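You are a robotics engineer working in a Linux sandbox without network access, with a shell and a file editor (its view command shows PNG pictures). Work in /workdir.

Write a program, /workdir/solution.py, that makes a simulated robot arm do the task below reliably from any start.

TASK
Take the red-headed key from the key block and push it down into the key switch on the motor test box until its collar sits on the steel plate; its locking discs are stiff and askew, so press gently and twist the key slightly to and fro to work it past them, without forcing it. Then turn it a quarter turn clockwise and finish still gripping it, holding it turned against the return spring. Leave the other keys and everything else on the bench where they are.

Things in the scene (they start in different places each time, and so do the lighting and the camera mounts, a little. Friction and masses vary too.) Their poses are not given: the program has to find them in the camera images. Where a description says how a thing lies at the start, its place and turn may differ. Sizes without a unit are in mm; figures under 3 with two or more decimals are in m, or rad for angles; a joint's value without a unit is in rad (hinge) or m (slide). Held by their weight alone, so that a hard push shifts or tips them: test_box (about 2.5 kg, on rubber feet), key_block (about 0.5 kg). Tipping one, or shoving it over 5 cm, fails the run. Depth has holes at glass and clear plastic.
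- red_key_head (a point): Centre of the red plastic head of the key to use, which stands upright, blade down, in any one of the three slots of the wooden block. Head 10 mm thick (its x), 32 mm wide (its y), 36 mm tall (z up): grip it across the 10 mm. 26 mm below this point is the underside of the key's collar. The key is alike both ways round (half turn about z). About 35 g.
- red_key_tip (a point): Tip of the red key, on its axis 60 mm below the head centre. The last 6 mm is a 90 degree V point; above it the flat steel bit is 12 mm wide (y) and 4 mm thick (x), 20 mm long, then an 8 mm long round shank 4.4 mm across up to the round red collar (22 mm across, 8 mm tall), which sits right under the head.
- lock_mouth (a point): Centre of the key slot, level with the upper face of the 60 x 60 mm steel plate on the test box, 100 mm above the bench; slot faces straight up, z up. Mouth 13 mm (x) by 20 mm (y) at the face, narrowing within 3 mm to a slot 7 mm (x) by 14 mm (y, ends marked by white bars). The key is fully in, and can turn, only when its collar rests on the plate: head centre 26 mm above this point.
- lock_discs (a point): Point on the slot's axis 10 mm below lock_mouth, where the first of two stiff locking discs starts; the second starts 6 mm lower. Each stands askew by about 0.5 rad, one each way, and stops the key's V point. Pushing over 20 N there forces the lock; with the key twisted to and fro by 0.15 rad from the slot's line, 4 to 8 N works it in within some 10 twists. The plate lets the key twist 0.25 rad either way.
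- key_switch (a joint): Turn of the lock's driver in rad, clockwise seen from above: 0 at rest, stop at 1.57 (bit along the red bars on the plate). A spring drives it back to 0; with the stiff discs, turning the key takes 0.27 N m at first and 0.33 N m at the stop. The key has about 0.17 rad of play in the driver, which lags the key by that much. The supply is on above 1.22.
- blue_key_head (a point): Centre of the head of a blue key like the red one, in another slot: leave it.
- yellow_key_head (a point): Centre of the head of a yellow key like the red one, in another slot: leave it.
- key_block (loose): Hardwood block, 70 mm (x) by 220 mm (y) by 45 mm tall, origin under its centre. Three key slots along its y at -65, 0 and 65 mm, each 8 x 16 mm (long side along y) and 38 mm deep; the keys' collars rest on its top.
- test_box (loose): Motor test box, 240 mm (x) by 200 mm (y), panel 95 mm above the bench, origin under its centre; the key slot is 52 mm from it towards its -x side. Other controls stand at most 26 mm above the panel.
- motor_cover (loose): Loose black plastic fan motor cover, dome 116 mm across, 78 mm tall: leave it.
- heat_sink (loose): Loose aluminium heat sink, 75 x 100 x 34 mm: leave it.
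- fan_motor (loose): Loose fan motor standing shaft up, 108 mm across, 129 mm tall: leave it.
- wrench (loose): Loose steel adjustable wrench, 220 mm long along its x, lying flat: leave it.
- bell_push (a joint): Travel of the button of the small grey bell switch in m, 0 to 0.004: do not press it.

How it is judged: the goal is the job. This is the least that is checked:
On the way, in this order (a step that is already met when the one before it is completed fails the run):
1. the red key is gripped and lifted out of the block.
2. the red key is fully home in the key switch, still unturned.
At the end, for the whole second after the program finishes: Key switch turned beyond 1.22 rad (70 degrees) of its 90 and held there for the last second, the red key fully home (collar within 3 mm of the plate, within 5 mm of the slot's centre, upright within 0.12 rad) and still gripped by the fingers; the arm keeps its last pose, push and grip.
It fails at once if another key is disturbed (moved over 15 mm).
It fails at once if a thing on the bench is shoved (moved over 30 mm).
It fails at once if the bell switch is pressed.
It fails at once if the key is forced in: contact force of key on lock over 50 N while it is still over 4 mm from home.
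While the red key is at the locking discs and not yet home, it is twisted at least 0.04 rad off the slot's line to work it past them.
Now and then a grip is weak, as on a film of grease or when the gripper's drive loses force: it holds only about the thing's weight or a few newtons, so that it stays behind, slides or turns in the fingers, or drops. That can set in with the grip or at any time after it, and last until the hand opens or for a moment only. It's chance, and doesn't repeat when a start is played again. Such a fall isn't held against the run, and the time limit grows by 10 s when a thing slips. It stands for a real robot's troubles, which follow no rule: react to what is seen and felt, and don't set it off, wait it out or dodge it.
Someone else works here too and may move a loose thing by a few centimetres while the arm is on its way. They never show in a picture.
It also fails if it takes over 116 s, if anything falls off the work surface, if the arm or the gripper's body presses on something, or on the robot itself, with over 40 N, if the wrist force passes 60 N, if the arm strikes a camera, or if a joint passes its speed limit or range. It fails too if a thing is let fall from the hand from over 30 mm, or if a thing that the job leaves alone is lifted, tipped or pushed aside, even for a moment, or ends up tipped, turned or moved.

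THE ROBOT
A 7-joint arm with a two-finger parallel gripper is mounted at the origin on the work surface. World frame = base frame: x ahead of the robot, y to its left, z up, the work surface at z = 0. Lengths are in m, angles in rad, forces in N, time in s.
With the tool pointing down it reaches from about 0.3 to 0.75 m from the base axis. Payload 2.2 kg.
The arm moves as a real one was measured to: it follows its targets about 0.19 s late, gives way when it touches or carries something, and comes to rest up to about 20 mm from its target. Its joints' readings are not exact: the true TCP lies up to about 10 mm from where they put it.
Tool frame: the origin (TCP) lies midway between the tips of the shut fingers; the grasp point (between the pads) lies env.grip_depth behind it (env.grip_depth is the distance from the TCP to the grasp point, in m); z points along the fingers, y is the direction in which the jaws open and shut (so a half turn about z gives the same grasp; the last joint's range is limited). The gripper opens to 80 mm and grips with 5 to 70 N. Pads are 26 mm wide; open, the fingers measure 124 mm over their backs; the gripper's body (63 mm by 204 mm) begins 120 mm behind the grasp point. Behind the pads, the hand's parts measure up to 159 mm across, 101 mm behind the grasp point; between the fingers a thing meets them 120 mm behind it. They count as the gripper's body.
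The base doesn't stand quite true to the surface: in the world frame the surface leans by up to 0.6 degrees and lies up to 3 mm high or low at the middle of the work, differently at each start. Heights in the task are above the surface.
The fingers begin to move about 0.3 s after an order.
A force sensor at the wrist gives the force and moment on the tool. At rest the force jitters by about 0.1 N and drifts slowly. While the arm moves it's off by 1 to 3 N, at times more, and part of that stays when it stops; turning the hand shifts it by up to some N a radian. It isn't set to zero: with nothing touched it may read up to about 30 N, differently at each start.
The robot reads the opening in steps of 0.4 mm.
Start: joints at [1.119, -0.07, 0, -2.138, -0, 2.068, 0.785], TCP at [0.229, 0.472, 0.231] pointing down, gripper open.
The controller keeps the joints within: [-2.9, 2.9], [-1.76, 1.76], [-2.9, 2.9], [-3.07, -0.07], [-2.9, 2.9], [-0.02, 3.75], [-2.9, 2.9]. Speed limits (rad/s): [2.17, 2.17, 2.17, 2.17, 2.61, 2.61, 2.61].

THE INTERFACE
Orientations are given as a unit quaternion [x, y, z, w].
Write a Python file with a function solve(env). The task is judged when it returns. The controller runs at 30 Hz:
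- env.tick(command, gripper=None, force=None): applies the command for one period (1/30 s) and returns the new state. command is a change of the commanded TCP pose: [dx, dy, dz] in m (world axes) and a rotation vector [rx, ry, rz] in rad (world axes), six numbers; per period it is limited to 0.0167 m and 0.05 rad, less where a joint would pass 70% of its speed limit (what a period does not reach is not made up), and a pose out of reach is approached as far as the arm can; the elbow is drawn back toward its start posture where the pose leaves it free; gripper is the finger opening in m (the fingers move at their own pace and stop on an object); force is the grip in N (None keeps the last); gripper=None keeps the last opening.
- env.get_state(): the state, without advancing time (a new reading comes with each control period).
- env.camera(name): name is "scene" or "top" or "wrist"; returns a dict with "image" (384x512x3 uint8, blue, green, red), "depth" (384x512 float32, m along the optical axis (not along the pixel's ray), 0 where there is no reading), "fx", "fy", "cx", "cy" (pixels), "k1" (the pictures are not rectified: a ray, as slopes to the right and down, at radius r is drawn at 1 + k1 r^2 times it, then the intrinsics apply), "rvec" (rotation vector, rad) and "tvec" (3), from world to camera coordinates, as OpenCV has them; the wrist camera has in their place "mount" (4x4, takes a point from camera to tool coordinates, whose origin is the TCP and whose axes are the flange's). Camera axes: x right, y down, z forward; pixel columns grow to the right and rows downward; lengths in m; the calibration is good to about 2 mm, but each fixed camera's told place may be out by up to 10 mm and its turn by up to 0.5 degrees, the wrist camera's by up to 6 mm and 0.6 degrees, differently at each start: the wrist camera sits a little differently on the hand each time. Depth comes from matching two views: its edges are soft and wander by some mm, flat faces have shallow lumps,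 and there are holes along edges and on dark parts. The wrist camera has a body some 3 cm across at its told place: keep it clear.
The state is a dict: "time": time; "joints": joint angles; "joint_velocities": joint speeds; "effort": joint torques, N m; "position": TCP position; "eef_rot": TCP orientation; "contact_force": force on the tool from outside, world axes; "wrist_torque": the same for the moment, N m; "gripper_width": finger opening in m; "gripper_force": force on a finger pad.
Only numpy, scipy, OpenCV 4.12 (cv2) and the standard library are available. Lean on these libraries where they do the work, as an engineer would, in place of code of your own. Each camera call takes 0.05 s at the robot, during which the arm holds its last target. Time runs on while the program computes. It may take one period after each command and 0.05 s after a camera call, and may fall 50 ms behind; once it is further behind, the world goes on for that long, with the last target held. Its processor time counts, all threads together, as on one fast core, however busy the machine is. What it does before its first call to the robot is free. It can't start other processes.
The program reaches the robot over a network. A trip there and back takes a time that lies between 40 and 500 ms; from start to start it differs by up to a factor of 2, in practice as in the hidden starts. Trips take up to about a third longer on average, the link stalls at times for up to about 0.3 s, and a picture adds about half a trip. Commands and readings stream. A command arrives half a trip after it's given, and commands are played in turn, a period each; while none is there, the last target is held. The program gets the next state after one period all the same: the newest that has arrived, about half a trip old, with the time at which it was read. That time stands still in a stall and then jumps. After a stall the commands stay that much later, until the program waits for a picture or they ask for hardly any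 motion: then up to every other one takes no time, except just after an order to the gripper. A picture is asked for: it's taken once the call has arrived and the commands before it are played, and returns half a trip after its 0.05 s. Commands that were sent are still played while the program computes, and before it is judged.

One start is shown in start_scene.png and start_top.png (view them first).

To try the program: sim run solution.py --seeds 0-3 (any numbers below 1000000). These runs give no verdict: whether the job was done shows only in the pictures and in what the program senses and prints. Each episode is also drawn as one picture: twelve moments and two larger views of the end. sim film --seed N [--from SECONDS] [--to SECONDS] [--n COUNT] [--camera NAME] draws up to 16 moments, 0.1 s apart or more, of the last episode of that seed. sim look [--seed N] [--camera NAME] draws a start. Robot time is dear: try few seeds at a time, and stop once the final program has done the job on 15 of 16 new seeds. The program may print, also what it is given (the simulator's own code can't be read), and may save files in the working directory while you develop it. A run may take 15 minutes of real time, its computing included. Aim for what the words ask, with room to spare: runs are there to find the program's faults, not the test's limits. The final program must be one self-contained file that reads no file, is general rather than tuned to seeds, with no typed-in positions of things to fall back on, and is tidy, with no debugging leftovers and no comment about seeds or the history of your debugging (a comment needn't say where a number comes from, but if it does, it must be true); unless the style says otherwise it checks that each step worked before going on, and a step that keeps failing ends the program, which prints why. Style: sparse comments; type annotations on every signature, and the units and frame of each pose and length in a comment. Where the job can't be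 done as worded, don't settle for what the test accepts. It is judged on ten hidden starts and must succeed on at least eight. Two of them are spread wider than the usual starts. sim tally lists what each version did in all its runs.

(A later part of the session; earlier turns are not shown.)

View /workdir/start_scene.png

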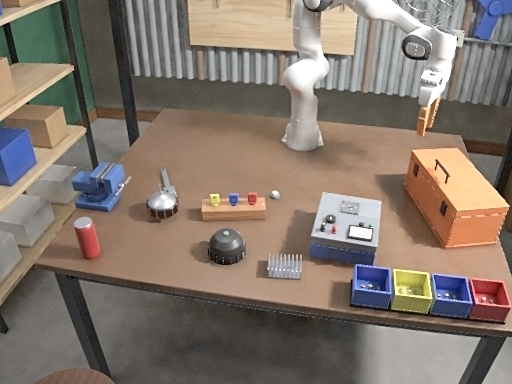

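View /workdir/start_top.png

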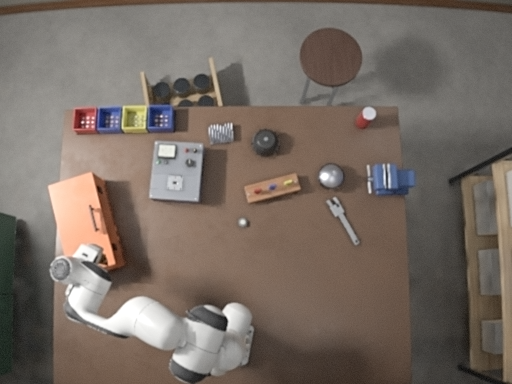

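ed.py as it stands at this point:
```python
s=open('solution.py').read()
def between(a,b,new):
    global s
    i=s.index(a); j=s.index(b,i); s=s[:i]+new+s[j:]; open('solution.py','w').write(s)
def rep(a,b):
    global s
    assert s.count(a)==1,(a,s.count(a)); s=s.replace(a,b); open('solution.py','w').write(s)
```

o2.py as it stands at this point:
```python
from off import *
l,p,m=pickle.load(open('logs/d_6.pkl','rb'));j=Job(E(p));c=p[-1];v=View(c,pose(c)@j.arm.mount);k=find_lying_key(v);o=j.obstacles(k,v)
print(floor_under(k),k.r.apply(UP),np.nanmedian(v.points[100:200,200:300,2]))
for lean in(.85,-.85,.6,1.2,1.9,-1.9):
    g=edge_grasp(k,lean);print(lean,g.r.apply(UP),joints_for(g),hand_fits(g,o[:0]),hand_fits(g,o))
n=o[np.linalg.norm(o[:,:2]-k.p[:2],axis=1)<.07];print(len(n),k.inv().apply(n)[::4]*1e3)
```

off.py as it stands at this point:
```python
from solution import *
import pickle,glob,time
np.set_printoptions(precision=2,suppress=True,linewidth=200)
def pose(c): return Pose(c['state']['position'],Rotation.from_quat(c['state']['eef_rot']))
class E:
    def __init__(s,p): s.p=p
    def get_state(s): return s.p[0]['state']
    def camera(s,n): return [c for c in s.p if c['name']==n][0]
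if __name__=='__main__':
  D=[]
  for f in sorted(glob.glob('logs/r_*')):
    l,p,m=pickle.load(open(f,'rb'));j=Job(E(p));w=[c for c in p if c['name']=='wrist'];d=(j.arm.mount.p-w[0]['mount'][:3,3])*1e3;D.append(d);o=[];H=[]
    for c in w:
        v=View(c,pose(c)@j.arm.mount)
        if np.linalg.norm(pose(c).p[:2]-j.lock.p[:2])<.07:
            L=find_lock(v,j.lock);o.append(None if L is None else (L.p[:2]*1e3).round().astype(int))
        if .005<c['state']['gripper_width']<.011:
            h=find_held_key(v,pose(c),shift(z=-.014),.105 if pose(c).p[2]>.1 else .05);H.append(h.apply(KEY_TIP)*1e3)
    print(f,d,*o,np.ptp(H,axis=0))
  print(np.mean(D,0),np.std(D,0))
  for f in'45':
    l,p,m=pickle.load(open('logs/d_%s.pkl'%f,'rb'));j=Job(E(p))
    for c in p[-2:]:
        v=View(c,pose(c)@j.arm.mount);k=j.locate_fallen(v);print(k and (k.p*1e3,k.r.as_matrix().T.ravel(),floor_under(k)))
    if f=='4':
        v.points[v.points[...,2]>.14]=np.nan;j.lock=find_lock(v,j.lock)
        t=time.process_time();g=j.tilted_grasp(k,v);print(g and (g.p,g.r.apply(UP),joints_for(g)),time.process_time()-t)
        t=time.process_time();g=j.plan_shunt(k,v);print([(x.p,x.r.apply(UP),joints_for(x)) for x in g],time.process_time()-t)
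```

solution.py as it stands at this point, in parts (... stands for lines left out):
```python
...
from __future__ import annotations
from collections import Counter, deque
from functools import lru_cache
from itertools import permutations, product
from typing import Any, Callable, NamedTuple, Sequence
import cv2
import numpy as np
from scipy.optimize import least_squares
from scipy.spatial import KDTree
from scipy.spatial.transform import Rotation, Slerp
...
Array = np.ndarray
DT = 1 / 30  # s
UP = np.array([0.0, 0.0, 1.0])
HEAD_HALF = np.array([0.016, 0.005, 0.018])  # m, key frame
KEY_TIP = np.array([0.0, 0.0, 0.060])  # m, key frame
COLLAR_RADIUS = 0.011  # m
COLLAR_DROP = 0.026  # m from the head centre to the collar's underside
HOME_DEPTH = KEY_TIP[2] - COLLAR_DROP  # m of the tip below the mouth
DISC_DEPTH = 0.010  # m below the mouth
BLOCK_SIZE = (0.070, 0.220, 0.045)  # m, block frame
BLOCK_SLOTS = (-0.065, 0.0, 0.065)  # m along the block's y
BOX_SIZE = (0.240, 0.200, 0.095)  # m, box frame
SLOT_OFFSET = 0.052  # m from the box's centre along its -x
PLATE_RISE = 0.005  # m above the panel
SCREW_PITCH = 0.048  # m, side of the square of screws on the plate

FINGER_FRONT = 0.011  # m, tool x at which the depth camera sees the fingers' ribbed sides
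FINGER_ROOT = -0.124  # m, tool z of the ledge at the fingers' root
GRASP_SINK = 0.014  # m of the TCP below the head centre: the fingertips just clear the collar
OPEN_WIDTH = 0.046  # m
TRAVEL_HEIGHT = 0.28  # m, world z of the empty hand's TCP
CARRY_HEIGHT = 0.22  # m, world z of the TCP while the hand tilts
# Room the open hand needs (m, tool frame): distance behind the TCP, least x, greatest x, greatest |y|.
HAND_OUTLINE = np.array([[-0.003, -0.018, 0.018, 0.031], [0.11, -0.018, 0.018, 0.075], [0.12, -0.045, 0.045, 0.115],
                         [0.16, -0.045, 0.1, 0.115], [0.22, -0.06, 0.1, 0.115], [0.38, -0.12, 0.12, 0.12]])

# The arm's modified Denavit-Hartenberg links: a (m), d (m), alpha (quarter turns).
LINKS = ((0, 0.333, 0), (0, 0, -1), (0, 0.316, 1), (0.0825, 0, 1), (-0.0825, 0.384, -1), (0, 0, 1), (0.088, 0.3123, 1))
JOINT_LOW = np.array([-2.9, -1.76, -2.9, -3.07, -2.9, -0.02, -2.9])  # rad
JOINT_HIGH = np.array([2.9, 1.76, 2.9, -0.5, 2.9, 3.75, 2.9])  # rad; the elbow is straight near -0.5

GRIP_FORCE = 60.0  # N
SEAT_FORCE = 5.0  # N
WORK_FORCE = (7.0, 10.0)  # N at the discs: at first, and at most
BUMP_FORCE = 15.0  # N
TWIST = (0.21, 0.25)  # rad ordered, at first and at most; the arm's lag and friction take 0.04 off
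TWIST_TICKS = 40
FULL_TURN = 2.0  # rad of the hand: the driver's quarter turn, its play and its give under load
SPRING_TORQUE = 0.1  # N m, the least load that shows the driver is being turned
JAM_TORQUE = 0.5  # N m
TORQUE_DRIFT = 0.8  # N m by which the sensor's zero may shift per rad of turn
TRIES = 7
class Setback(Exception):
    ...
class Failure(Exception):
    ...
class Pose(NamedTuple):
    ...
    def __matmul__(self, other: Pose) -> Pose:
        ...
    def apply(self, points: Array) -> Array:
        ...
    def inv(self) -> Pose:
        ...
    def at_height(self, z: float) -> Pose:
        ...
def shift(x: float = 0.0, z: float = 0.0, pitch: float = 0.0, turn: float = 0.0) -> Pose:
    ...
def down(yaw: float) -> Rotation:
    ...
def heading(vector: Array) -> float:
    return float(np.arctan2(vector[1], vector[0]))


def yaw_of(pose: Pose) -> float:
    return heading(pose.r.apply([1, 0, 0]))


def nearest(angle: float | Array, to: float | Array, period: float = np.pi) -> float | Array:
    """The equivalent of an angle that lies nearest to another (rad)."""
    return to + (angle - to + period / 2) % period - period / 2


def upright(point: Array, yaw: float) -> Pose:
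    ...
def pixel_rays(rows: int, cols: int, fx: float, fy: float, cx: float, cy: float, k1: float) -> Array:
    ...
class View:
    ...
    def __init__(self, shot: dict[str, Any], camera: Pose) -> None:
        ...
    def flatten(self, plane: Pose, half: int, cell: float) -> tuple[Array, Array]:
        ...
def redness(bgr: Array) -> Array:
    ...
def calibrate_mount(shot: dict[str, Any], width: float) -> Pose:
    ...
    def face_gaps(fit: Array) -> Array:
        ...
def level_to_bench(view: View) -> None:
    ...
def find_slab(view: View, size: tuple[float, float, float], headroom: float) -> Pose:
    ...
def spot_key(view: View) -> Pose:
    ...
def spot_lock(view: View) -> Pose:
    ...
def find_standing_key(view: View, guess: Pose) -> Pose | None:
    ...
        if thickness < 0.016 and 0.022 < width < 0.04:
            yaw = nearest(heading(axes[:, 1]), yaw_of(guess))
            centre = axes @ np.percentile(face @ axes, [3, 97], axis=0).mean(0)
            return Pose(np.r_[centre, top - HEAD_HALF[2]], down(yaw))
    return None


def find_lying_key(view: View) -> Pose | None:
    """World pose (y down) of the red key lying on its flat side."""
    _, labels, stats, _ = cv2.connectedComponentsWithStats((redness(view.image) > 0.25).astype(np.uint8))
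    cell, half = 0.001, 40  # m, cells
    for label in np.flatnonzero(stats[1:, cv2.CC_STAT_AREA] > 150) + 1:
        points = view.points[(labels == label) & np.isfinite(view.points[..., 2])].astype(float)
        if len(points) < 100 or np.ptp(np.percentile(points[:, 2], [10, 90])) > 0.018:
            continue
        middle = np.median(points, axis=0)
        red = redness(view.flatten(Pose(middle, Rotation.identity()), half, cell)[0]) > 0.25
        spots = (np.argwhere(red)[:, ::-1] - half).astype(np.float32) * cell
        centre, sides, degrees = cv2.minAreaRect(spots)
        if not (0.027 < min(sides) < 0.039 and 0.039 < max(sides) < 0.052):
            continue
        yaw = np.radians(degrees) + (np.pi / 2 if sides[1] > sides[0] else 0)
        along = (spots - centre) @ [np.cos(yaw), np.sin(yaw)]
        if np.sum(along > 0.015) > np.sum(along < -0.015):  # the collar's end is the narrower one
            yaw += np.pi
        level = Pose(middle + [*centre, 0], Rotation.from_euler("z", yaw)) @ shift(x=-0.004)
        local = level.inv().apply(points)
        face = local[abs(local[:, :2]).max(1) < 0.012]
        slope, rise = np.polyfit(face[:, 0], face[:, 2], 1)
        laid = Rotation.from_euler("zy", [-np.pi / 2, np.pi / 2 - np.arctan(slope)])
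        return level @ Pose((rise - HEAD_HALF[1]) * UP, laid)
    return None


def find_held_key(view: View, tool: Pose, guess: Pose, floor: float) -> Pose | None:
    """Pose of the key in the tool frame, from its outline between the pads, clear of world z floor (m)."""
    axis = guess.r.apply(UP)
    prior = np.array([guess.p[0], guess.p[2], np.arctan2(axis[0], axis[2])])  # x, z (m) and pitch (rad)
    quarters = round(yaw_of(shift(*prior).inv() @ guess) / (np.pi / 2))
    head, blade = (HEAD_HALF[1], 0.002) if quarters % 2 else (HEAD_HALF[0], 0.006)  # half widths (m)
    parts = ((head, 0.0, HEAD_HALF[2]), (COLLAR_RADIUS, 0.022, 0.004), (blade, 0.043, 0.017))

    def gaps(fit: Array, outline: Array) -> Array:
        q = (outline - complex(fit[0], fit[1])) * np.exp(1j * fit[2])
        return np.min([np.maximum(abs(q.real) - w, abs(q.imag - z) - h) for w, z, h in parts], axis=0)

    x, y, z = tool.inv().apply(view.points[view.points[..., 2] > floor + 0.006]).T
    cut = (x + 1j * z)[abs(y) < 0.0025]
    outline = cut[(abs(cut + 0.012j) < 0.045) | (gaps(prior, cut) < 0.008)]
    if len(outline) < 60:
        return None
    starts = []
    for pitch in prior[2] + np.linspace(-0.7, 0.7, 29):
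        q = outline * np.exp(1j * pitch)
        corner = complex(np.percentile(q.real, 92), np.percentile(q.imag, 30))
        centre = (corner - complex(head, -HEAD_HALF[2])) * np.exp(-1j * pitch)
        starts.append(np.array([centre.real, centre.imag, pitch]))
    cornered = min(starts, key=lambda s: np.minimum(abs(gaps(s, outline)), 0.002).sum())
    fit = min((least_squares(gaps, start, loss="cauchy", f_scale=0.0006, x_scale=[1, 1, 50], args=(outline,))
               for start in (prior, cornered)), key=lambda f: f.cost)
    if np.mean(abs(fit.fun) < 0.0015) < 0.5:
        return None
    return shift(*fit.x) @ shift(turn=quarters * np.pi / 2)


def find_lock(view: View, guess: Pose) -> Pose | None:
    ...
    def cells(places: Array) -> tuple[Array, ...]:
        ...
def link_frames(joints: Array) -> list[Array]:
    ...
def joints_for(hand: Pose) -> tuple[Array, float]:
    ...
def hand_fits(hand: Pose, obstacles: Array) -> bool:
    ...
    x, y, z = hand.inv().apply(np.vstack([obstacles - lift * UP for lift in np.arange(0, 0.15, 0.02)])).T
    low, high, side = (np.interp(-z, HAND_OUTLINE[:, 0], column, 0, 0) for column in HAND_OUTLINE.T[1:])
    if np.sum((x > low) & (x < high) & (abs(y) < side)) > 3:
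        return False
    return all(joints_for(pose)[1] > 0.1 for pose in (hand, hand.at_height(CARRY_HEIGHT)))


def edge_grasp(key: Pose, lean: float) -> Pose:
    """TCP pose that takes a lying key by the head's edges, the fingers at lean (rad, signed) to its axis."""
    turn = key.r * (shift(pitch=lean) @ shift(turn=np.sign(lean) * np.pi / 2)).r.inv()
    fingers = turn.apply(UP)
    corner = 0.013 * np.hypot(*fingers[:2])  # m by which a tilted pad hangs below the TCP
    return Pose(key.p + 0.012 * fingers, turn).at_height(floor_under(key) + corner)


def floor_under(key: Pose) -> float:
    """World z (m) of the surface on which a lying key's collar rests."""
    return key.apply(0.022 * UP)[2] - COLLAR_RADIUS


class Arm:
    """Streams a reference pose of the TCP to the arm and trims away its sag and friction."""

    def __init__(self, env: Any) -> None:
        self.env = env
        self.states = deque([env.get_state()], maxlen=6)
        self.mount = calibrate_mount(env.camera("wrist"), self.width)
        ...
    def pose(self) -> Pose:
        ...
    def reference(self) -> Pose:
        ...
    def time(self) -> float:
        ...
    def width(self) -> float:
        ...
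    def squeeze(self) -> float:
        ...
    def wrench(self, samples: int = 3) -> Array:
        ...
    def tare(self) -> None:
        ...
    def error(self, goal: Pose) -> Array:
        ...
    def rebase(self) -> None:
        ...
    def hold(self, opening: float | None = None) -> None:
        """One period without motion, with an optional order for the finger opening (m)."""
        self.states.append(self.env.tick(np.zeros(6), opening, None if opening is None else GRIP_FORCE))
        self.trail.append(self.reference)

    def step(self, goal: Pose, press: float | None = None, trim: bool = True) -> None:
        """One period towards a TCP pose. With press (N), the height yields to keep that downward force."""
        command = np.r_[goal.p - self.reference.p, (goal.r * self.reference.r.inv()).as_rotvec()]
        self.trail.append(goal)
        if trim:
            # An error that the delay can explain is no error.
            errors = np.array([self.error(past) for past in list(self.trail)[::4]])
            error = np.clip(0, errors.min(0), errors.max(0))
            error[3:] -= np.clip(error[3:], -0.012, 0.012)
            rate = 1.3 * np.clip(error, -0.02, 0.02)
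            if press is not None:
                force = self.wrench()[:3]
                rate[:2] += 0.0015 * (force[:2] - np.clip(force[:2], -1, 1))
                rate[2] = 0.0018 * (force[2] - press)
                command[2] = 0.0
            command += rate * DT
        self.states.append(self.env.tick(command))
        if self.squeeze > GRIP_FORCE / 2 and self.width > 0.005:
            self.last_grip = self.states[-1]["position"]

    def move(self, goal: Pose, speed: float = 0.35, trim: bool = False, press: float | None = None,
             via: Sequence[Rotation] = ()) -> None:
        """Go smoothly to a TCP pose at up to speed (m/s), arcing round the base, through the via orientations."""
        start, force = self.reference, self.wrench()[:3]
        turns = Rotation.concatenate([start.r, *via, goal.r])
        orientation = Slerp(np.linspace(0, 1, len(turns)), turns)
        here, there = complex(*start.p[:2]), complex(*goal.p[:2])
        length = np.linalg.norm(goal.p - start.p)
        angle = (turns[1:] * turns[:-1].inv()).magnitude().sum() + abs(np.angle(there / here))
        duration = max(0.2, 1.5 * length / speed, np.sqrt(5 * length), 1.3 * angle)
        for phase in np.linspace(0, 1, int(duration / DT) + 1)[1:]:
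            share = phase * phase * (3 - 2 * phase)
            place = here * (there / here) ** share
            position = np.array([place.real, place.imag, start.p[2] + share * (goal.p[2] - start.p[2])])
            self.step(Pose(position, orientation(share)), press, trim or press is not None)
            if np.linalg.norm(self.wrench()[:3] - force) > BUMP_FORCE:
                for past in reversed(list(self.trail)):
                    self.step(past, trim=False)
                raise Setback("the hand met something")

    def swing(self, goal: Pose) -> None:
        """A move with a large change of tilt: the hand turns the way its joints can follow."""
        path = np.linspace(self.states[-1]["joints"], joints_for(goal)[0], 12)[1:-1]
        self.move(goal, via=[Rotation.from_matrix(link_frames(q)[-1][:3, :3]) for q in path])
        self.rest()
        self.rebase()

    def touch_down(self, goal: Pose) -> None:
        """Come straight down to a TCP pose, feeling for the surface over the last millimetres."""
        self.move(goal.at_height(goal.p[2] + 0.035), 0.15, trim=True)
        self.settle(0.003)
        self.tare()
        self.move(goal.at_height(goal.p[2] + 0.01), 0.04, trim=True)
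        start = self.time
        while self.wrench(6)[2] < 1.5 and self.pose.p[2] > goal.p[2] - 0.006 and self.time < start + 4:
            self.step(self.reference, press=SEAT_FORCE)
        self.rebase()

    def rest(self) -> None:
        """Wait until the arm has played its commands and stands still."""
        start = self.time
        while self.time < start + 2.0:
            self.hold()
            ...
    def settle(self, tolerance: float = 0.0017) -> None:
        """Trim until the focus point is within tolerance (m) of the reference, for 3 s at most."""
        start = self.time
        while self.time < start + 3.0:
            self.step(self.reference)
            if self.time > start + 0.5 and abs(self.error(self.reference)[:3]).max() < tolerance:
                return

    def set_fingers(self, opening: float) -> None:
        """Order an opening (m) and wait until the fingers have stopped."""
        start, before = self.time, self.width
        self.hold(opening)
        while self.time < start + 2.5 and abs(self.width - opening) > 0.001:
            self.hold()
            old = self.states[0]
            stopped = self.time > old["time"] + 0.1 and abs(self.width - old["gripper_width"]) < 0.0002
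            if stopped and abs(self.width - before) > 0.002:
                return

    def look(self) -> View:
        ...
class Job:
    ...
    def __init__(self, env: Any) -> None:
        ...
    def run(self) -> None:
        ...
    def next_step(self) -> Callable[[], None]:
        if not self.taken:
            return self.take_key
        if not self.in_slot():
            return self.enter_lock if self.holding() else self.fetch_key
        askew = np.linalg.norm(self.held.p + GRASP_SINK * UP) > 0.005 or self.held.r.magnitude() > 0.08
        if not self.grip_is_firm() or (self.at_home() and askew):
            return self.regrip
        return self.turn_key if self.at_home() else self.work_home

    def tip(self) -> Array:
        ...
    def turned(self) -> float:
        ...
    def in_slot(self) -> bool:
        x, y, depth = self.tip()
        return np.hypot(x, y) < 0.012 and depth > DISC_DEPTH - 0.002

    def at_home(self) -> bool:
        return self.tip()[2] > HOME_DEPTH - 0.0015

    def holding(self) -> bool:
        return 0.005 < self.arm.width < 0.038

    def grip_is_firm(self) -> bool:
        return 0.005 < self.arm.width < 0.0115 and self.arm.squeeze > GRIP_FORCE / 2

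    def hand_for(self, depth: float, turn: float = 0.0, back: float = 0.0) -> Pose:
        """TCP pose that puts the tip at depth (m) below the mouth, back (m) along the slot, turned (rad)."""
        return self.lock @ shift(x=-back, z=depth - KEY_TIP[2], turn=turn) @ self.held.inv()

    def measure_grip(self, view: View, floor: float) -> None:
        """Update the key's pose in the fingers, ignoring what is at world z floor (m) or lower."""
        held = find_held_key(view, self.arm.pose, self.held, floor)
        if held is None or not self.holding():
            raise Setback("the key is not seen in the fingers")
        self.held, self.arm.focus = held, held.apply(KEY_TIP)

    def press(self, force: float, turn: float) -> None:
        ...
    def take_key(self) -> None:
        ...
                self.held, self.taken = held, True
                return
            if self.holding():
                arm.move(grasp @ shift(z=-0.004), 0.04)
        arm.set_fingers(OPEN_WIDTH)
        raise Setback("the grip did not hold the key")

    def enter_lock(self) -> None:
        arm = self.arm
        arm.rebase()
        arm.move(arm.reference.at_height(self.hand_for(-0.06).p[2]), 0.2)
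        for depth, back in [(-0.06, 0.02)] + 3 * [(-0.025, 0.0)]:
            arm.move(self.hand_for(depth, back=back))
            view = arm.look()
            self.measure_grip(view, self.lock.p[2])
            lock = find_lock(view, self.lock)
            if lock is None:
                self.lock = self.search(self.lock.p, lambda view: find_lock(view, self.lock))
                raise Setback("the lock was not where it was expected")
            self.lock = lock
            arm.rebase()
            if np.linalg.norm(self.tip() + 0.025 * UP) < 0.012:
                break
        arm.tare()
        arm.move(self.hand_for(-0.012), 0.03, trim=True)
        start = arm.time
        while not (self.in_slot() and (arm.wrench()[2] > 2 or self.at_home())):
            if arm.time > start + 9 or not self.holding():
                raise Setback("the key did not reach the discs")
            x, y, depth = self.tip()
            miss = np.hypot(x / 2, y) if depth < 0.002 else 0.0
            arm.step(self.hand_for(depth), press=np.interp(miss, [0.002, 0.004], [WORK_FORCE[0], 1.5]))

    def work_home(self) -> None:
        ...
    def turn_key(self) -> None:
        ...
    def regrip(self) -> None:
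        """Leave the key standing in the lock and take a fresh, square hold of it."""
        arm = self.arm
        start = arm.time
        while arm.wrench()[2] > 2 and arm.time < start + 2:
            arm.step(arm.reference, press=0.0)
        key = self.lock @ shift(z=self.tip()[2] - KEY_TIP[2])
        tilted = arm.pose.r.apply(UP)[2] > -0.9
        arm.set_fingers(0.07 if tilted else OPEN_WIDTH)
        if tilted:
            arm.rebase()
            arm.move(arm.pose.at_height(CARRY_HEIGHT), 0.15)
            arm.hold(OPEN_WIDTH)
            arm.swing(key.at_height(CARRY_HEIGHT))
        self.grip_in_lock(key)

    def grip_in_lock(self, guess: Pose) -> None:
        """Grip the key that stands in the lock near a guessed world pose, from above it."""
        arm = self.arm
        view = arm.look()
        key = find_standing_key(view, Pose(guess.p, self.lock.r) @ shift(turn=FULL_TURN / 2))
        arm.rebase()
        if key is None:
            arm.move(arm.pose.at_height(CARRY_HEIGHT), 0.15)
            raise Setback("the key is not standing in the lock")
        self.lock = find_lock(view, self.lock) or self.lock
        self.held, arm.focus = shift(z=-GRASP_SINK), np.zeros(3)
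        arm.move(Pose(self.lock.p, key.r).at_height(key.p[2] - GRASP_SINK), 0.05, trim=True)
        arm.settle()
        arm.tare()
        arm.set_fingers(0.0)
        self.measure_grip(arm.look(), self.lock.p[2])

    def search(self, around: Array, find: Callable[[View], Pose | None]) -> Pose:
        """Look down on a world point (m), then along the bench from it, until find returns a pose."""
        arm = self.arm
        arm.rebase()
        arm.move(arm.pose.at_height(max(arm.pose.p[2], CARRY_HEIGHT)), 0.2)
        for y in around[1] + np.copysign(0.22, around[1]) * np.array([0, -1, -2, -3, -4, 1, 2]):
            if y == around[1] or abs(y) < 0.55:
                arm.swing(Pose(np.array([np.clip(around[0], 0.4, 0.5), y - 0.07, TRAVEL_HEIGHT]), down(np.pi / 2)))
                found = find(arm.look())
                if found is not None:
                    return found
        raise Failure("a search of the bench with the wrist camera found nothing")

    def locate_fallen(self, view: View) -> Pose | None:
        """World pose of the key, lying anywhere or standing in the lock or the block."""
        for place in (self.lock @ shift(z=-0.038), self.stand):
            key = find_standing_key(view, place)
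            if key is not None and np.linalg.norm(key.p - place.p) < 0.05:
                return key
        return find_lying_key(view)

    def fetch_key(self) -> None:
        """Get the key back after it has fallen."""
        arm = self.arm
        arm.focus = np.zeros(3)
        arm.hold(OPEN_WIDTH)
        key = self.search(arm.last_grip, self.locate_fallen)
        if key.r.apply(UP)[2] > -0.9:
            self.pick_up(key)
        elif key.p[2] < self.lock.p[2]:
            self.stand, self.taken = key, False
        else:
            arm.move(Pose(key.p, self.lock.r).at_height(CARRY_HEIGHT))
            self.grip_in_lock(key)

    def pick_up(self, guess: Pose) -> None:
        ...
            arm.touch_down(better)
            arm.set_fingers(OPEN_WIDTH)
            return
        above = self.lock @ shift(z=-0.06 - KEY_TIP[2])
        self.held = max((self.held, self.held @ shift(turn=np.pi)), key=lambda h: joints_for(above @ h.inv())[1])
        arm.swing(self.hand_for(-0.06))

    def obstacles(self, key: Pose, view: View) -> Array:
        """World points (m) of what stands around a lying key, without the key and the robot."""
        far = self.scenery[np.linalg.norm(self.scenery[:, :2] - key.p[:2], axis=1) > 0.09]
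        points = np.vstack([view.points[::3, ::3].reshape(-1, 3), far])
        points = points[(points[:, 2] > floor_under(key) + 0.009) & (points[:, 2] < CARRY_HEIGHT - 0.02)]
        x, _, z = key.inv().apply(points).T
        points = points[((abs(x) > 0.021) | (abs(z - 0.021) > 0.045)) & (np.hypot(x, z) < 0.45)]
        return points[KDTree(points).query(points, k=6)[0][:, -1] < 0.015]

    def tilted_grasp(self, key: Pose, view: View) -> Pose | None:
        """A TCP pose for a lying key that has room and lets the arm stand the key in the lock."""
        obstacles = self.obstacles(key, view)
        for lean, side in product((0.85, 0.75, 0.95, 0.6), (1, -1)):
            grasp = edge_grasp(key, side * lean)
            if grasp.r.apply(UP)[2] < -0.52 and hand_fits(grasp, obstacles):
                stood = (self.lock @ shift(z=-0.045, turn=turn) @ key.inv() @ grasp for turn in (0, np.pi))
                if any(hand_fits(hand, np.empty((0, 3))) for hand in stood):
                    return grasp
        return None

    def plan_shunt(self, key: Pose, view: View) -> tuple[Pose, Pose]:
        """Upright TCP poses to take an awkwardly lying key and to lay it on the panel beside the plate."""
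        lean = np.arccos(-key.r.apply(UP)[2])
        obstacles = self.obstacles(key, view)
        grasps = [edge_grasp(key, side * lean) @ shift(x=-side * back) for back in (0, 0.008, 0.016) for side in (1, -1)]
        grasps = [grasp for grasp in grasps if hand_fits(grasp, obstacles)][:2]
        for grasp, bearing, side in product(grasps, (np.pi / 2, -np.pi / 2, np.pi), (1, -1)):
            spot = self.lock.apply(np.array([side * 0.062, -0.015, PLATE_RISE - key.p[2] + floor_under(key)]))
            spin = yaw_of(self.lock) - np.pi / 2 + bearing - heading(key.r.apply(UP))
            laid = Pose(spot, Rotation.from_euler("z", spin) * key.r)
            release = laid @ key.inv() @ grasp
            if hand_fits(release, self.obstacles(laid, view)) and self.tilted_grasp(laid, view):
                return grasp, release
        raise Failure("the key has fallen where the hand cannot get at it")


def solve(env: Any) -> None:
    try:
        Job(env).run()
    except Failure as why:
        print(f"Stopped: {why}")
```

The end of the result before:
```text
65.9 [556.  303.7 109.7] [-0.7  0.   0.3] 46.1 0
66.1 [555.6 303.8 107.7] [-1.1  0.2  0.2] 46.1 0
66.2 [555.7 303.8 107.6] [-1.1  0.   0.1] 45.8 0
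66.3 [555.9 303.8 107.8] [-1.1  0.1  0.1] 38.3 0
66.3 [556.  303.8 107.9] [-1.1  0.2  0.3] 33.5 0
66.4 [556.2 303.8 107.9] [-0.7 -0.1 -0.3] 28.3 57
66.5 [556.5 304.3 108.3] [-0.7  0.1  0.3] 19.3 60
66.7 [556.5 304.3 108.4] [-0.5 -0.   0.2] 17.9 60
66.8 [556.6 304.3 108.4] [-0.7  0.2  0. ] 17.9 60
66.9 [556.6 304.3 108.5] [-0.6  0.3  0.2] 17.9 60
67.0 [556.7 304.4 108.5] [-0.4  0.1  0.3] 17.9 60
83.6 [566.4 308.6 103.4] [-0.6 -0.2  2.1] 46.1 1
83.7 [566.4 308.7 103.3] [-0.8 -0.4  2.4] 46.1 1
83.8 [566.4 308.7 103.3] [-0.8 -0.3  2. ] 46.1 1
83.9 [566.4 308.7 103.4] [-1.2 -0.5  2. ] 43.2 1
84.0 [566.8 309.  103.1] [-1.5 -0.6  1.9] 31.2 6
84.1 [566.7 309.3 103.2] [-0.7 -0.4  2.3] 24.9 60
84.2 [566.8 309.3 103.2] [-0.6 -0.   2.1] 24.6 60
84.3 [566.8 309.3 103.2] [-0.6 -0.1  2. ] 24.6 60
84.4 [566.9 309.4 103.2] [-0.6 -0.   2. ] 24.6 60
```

```bash
cd /workdir; python3 - <<'E'
from ed import *
rep("OPEN_WIDTH = 0.046  # m\n","OPEN_WIDTH = 0.046  # m\nWIDE_WIDTH = 0.054  # m, round the head's edges\n")
rep("GRIP_FORCE = 60.0  # N\n","GRIP_FORCE = 60.0  # N\nPINCH_FORCE = 18.0  # N on a lying key, which only the pads' corners reach\n")
rep("[-0.003, -0.018, 0.018, 0.031]","[-0.003, -0.018, 0.018, 0.033]")
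between("def find_lying_key","def find_held_key",'''def red_patch(view: View, near: Array, radius: float) -> Array | None:
    """World points (m) of the longest key-sized red patch within radius (m) of a world point."""
    red = (redness(view.image) > 0.25).astype(np.uint8)
    _, labels, stats, _ = cv2.connectedComponentsWithStats(red)
    best, longest = None, 0.027
    for label in np.flatnonzero(stats[1:, cv2.CC_STAT_AREA] > 100) + 1:
        points = view.points[(labels == label) & np.isfinite(view.points[..., 2])].astype(float)
        if len(points) < 60 or np.linalg.norm(np.median(points, axis=0)[:2] - near[:2]) > radius:
            continue
        length = np.sqrt(12 * np.linalg.eigvalsh(np.cov(points[:, :2].T))[1])
        if longest < length < 0.058 and points[:, 2].std() < 0.015:
            best, longest = points, length
    return best


def find_lying_key(view: View, points: Array) -> Pose | None:
    """World pose of the red key lying on its face or its edge, from its red patch (m) seen from above."""
    cell, half = 0.001, 34  # m, cells
    middle = np.r_[np.median(points[:, :2], axis=0), np.percentile(points[:, 2], 60)]
    red = redness(view.flatten(Pose(middle, Rotation.identity()), half, cell)[0]) > 0.25
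    spots = (np.argwhere(red)[:, ::-1] - half).astype(np.float32) * cell
    on_edge = len(spots) * cell ** 2 < 0.0009
    if on_edge:
        yaw = heading(np.linalg.eigh(np.cov(spots.T))[1][:, 1])
    else:
        _, sides, degrees = cv2.minAreaRect(spots)
        yaw = np.radians(degrees) + (np.pi / 2 if sides[1] > sides[0] else 0)
    axes = Rotation.from_euler("z", yaw).as_matrix()[:2, :2]
    low, high = np.percentile(spots @ axes, [1, 99], axis=0)
    if not 0.037 < high[0] - low[0] < 0.052:
        return None
    along = spots @ axes[:, 0] - (low[0] + high[0]) / 2
    # The collar is narrower than the head's face and wider than its edge.
    if (np.sum(along > 0.014) > np.sum(along < -0.014)) != on_edge:
        yaw += np.pi
    level = Pose(middle + np.r_[axes @ (low + high) / 2, 0], Rotation.from_euler("z", yaw)) @ shift(x=-0.004)
    x, y, z = level.inv().apply(points).T
    face = (abs(x) < 0.012) & (abs(y) < (0.0025 if on_edge else 0.012))
    slope, rise = np.polyfit(x[face], z[face], 1)
    laid = Rotation.from_euler("zy", [0 if on_edge else np.pi / 2, np.pi / 2 - np.arctan(slope)])
    return level @ Pose((rise - HEAD_HALF[0 if on_edge else 1]) * UP, laid)


''')
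rep("""    return shift(*fit.x) @ shift(turn=quarters * np.pi / 2)
""","""    held = shift(*fit.x) @ shift(turn=quarters * np.pi / 2)
    if quarters % 2:  # held by its edges, the key can roll about its axis
        local = (tool @ held).inv().apply(view.points[redness(view.image) > 0.25])
        top = local[np.all(abs(local + HEAD_HALF[2] * UP) < [0.02, 0.012, 0.003], axis=1), :2]
        if len(top) > 50:
            held @= shift(turn=nearest(heading(np.linalg.eigh(np.cov(top.T))[1][:, 1]), 0))
    return held
""")
between("def edge_grasp","class Arm:",'''def lying_grasp(key: Pose, tilt: float, roll: float, back: float = 0.0) -> Pose:
    """TCP pose that takes a lying key, tilted (rad) towards its tip, rolled 0 or pi, drawn back (m) along it."""
    on_edge = abs(key.r.apply([1, 0, 0])[2]) > 0.7
    ahead = (-0.004 if on_edge else 0.012 * np.sin(tilt)) - back
    hand = Pose(key.p, down(heading(key.r.apply(UP)))) @ shift(x=ahead, pitch=tilt) @ shift(turn=roll)
    return hand.at_height(floor_under(key) + PAD_HALF_WIDTH * np.sin(tilt))


def floor_under(key: Pose) -> float:
    """World z (m) of the surface on which a lying key rests."""
    head = key.p[2] - abs(key.r.as_matrix()[2]) @ HEAD_HALF
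    return min(head, key.apply(0.022 * UP)[2] - COLLAR_RADIUS)


''')
rep("FINGER_FRONT = ","PAD_HALF_WIDTH = 0.013  # m\nFINGER_FRONT = ")
rep("def nearest(",'''def tilt_of(pose: Pose) -> float:
    """Angle (rad) between a world pose's z axis and straight down."""
    return float(np.arccos(np.clip(-pose.r.apply(UP)[2], -1, 1)))


def nearest(''')
rep("1.3 * angle)","1.1 * angle)")
between("    def hold(","        self.trail.append(self.reference)",'''    def hold(self, opening: float | None = None, force: float = GRIP_FORCE) -> None:
        """One period without motion, with an optional order for the finger opening (m) and force (N)."""
        self.states.append(self.env.tick(np.zeros(6), opening, None if opening is None else force))
''')
rep("""    def set_fingers(self, opening: float) -> None:
        \"\"\"Order an opening (m) and wait""","""    def set_fingers(self, opening: float, force: float = GRIP_FORCE) -> None:
        \"\"\"Order an opening (m) and force (N) and wait""")
rep("        self.hold(opening)\n","        self.hold(opening, force)\n")
between("    def touch_down(","    def rest(",'''    def touch_down(self, goal: Pose) -> None:
        """From rest a little above a TCP pose, come down to it and feel for the surface."""
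        self.tare()
        self.move(goal.at_height(goal.p[2] + 0.018), 0.05, trim=True)
        self.settle(0.003)
        start = self.time
        while self.wrench(6)[2] < 1.5 and self.pose.p[2] > goal.p[2] - 0.012 and self.time < start + 5:
            self.step(self.reference, press=WORK_FORCE[0])
        self.rebase()

''')
rep("if not self.grip_is_firm() or (self.at_home() and askew):","if not self.grip_is_firm() or self.tilted() or (self.at_home() and askew):")
rep("    def holding(self)",'''    def tilted(self) -> bool:
        return tilt_of(self.arm.pose) > 0.4

    def holding(self)''')
rep("return 0.005 < self.arm.width < 0.038","return 0.005 < self.arm.width < 0.038")
between("    def hand_for(","    def measure_grip",'''    def hand_for(self, depth: float, turn: float = 0.0) -> Pose:
        """TCP pose that puts the key on the lock's axis, its tip at depth (m) below the mouth, turned (rad)."""
        return self.lock @ shift(z=depth - KEY_TIP[2], turn=turn) @ self.held.inv()

''')
between("    def enter_lock(","        arm.tare()\n        arm.move(self.hand_for(-0.012)",'''    def sight_lock(self, hand: Pose) -> None:
        """Go to a TCP pose and measure the lock and the grip from there."""
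        self.arm.move(hand)
        view = self.arm.look()
        self.arm.rebase()
        lock = find_lock(view, self.lock)
        self.lock = lock or self.lock
        self.measure_grip(view, self.lock.p[2])
        if lock is None:
            self.lock = self.search(self.lock.p, lambda wide: find_lock(wide, self.lock))
            raise Setback("the lock was not where it was expected")

    def enter_lock(self) -> None:
        arm = self.arm
        above = self.hand_for(-0.06)
        arm.rebase()
        arm.move(arm.pose.at_height(above.p[2]), 0.2)
        # With the camera above the tilted fingers, they hide the plate unless the hand stands well back.
        camera_side = above.r.apply([1, 0, 0])
        hidden = camera_side[2] > 0.25
        back = (0.1 if hidden else 0.02) * np.r_[camera_side[:2], 0] / np.hypot(*camera_side[:2])
        self.sight_lock(Pose(above.p - back, above.r))
        if hidden:
            arm.move(self.hand_for(-0.04), 0.15, trim=True)
        else:
            for _ in range(3):
                self.sight_lock(self.hand_for(-0.025))
                if np.linalg.norm(self.tip() + 0.025 * UP) < 0.012:
                    break
''')
# fold the joint-led turning into move()
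between("    def move(","        orientation = Slerp",'''    def move(self, goal: Pose, speed: float = 0.35, trim: bool = False, press: float | None = None) -> None:
        """Go smoothly to a TCP pose at up to speed (m/s), arcing round the base."""
        start, force, via = self.reference, self.wrench()[:3], []
        if (goal.r * start.r.inv()).magnitude() > 0.6:  # turn the way round that the joints can follow
            joints, margin = joints_for(goal)
            if margin > 0:
                path = np.linspace(self.states[-1]["joints"], joints, 8)[1:-1]
                via = [Rotation.from_matrix(link_frames(q)[-1][:3, :3]) for q in path]
        turns = Rotation.concatenate([start.r, *via, goal.r])
''')
between("    def swing(","    def touch_down(","")
between("        tilted = arm.pose.r","        self.grip_in_lock(key)\n\n    def grip_in_lock",'''        arm.set_fingers(0.07 if self.tilted() else OPEN_WIDTH)
        if self.tilted():
            arm.rebase()
            arm.move(arm.pose.at_height(CARRY_HEIGHT), 0.15)
            arm.hold(OPEN_WIDTH)
            arm.move(key.at_height(CARRY_HEIGHT))
            arm.move(key @ shift(z=-0.04))
''')
rep("            arm.move(Pose(key.p, self.lock.r).at_height(CARRY_HEIGHT))","            arm.move(Pose(key.p, self.lock.r) @ shift(z=-0.045))")
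rep("arm.swing(Pose(np.array([np.clip(around[0], 0.4, 0.5), y - 0.07,","arm.move(Pose(np.array([np.clip(around[0], 0.4, 0.5), y - 0.1,")
between("        return find_lying_key(view)\n","    def obstacles(",'''        patch = red_patch(view, self.arm.last_grip, 0.6)
        return None if patch is None else Pose(np.median(patch, axis=0), Rotation.from_euler("y", np.pi / 2))

    def fetch_key(self) -> None:
        """Get the key back after it has fallen."""
        arm = self.arm
        arm.focus = np.zeros(3)
        arm.hold(WIDE_WIDTH)
        key = self.search(arm.last_grip, self.locate_fallen)
        if tilt_of(key) > 1:
            self.pick_up(key.p)
        elif key.p[2] < self.lock.p[2]:
            self.stand, self.taken = key, False
        else:
            arm.move(Pose(key.p, self.lock.r) @ shift(z=-0.045))
            self.grip_in_lock(key)

    def pick_up(self, near: Array) -> None:
        """Lift a key lying near a world point (m) with the hand tilted, so that it can then be stood up."""
        arm = self.arm
        for _ in range(2):
            arm.move(Pose(near, down(yaw_of(arm.pose))).at_height(CARRY_HEIGHT) @ shift(x=-0.07))
            view, patch = self.sight_patch(near)
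            key = find_lying_key(view, patch)
            if key is None:
                raise Failure("the fallen key lies neither on its face nor on its edge")
            grasp = self.tilted_grasp(key, view)
            if grasp is not None:
                self.pinch(key, grasp, np.median(patch, axis=0))
                return
            grasp, laid = self.plan_shunt(key, view)
            self.pinch(key, grasp, np.median(patch, axis=0))
            release, near = laid @ self.held.inv(), laid.p
            self.hover(release)
            arm.touch_down(release)
            arm.set_fingers(WIDE_WIDTH)
            arm.move(arm.reference @ shift(z=-0.05), 0.2)
        raise Setback("the key could not be laid where the tilted hand can take it")

    def sight_patch(self, near: Array) -> tuple[View, Array]:
        """A wrist view and, in it, the world points (m) of the key's red part near a world point."""
        view = self.arm.look()
        self.arm.rebase()
        patch = red_patch(view, near, 0.05)
        if patch is None:
            raise Setback("the fallen key was lost from sight")
        return view, patch

    def hover(self, hand: Pose) -> None:
        """Come to rest a little above a TCP pose."""
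        self.arm.move(hand.at_height(CARRY_HEIGHT))
        self.arm.move(hand.at_height(hand.p[2] + 0.045), 0.25)
        self.arm.rest()
        self.arm.rebase()

    def pinch(self, key: Pose, grasp: Pose, middle: Array) -> None:
        """Take a lying key at a TCP pose; middle is where its red part was seen (m, world)."""
        arm = self.arm
        self.held = grasp.inv() @ key
        self.hover(grasp)
        # The joints' reading errors change with the posture, so the key is sighted again from here.
        drift = np.median(self.sight_patch(middle)[1], axis=0) - middle
        arm.touch_down(Pose(grasp.p + drift, grasp.r))
        arm.set_fingers(0.0, PINCH_FORCE)
        firm = abs(arm.width - 2 * abs(self.held.r.as_matrix()[1]) @ HEAD_HALF) < 0.005 and arm.squeeze > PINCH_FORCE / 2
        if not firm:
            arm.set_fingers(WIDE_WIDTH)
            raise Setback("no firm grip on the fallen key")
        arm.move(arm.reference.at_height(CARRY_HEIGHT), 0.2)

''')
between("        for lean, side in product((0.85","                stood =",'''        for lean, roll in product((0.85, 0.75, 0.95, 0.6), (0, np.pi)):  # rad between the fingers and the key
            grasp = lying_grasp(key, tilt_of(key) - lean, roll)
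            if tilt_of(grasp) < 1.02 and hand_fits(grasp, obstacles):
''')
between("    def plan_shunt(","def solve(",'''    def plan_shunt(self, key: Pose, view: View) -> tuple[Pose, Pose]:
        """An upright TCP pose to take an awkwardly lying key, and a better pose for the key beside the plate."""
        obstacles = self.obstacles(key, view)
        grasps = (lying_grasp(key, 0, roll, back) for back, roll in product((0, 0.008, 0.016), (0, np.pi)))
        grasps = [grasp for grasp in grasps if hand_fits(grasp, obstacles)][:2]
        plans = []
        for grasp, bearing, side in product(grasps, np.arange(8) * np.pi / 4, (1, -1)):
            spot = self.lock.apply(np.array([side * 0.064, -0.015, PLATE_RISE - key.p[2] + floor_under(key)]))
            laid = Pose(spot, Rotation.from_euler("z", bearing) * key.r)
            release = laid @ key.inv() @ grasp
            rolls = [nearest(yaw_of(p) - heading(p.p), np.pi / 4, 2 * np.pi) for p in (self.arm.pose, grasp, release)]
            plans.append((abs(np.diff(rolls)).sum(), grasp, release, laid))
        for _, grasp, release, laid in sorted(plans, key=lambda plan: plan[0]):
            if hand_fits(release, self.obstacles(laid, view)) and self.tilted_grasp(laid, view):
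                return grasp, laid
        raise Failure("the key has fallen where the hand cannot get at it")


''')
rep("if self.squeeze > GRIP_FORCE / 2 and self.width > 0.005:","if self.squeeze > 0.1 and self.width > 0.005:")
rep('"""World pose of the key, lying anywhere or standing in the lock or the block."""','"""World pose of the key standing in the lock or the block, or roughly that of the key lying down."""')
E
cat > o2.py <<'E'
from off import *
for f,ts in(('4',[20.5,22.7]),('4b',[20,22.6,25.8,30,36]),('6',[24.4,26.5]),('6b',[25,27.3,58]),('7',[22,25,28,38.7]),('8',[21,24,27,31,35])):
  l,p,m=pickle.load(open('logs/d_%s.pkl'%f,'rb'));j=Job(E(p))
  for t in ts:
    c=min(p,key=lambda c:abs(c['state']['time']-t));v=View(c,pose(c)@j.arm.mount);P=red_patch(v,np.array([.5,0,0]),2);k=None if P is None else find_lying_key(v,P)
    print(f,t,None if P is None else (len(P),np.median(P,0)*1e3),k and (k.p*1e3,k.r.apply(UP),k.r.apply([1,0,0]),round(floor_under(k)*1e3,1)))
l,p,m=pickle.load(open('logs/d_7.pkl','rb'));j=Job(E(p))
for t in(54.7,63.7,100.7):
    c=min(p,key=lambda c:abs(c['state']['time']-t));v=View(c,pose(c)@j.arm.mount);h=find_held_key(v,pose(c),shift(.005,-.005,-.85)@shift(turn=np.pi/2),.1);print(h.p*1e3,h.r.as_euler('zyx'))
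E
python3 o2.py
```

```text
4 20.5 (254, array([531.98, -68.17,  17.18])) (array([531.7 , -65.17,  12.79]), array([-0.  , -0.98,  0.2 ]), array([ 1., -0., -0.]), np.float64(4.3))
4 22.7 (866, array([524.05, -67.02,  17.73])) (array([523.34, -64.12,  12.93]), array([ 0.06, -0.98,  0.18]), array([ 1.  ,  0.06, -0.  ]), np.float64(4.8))
4b 20 None None
4b 22.6 None None
4b 25.8 None None
4b 30 None None
4b 36 None None
6 24.4 (487, array([426.75, 113.26,  15.65])) (array([429.31, 114.16,  11.46]), array([-0.94, -0.29,  0.17]), array([ 0.29, -0.96, -0.  ]), np.float64(3.5))
6 26.5 (694, array([424.86, 112.15,  16.59])) (array([428.16, 113.41,  12.01]), array([-0.94, -0.31,  0.13]), array([ 0.32, -0.95, -0.  ]), np.float64(4.0))
6b 25 (494, array([560.51,  11.92,  16.2 ])) (array([560.53,  14.03,  11.88]), array([-0.14, -0.98,  0.17]), array([ 0.99, -0.14, -0.  ]), np.float64(3.9))
6b 27.3 (704, array([559.17,  12.32,  15.74])) (array([560.3 ,  14.47,  11.3 ]), array([-0.19, -0.97,  0.16]), array([ 0.98, -0.2 , -0.  ]), np.float64(3.5))
6b 58 (1200, array([555.35, 296.13, 112.81])) (array([555.89, 292.86, 108.12]), array([-0.14,  0.98,  0.17]), array([-0.99, -0.14, -0.  ]), np.float64(100.2))
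7 22 (520, array([ 406.59, -236.3 ,  112.33])) (array([ 408.82, -235.19,  108.02]), array([-0.86, -0.51, -0.03]), array([ 0.51, -0.86, -0.  ]), np.float64(96.4))
7 25 None None
7 28 None None
7 38.7 (240, array([ 836.15, -578.63,   25.44])) None
8 21 (316, array([ 403.37, -355.66,  125.63])) (array([ 401.89, -364.  ,  114.92]), array([ 0.18,  0.98, -0.07]), array([-0.01, -0.07, -1.  ]), np.float64(97.7))
8 24 None None
8 27 None None
8 31 None None
8 35 (332, array([ 403.63, -373.06,  130.47])) None
[ 8.94  0.   -9.81] [ 1.3  -0.79 -0.  ]
[  9.09   0.   -10.05] [ 1.31 -0.79  0.  ]
[ 8.94  0.   -9.97] [ 1.31 -0.79 -0.  ]
```

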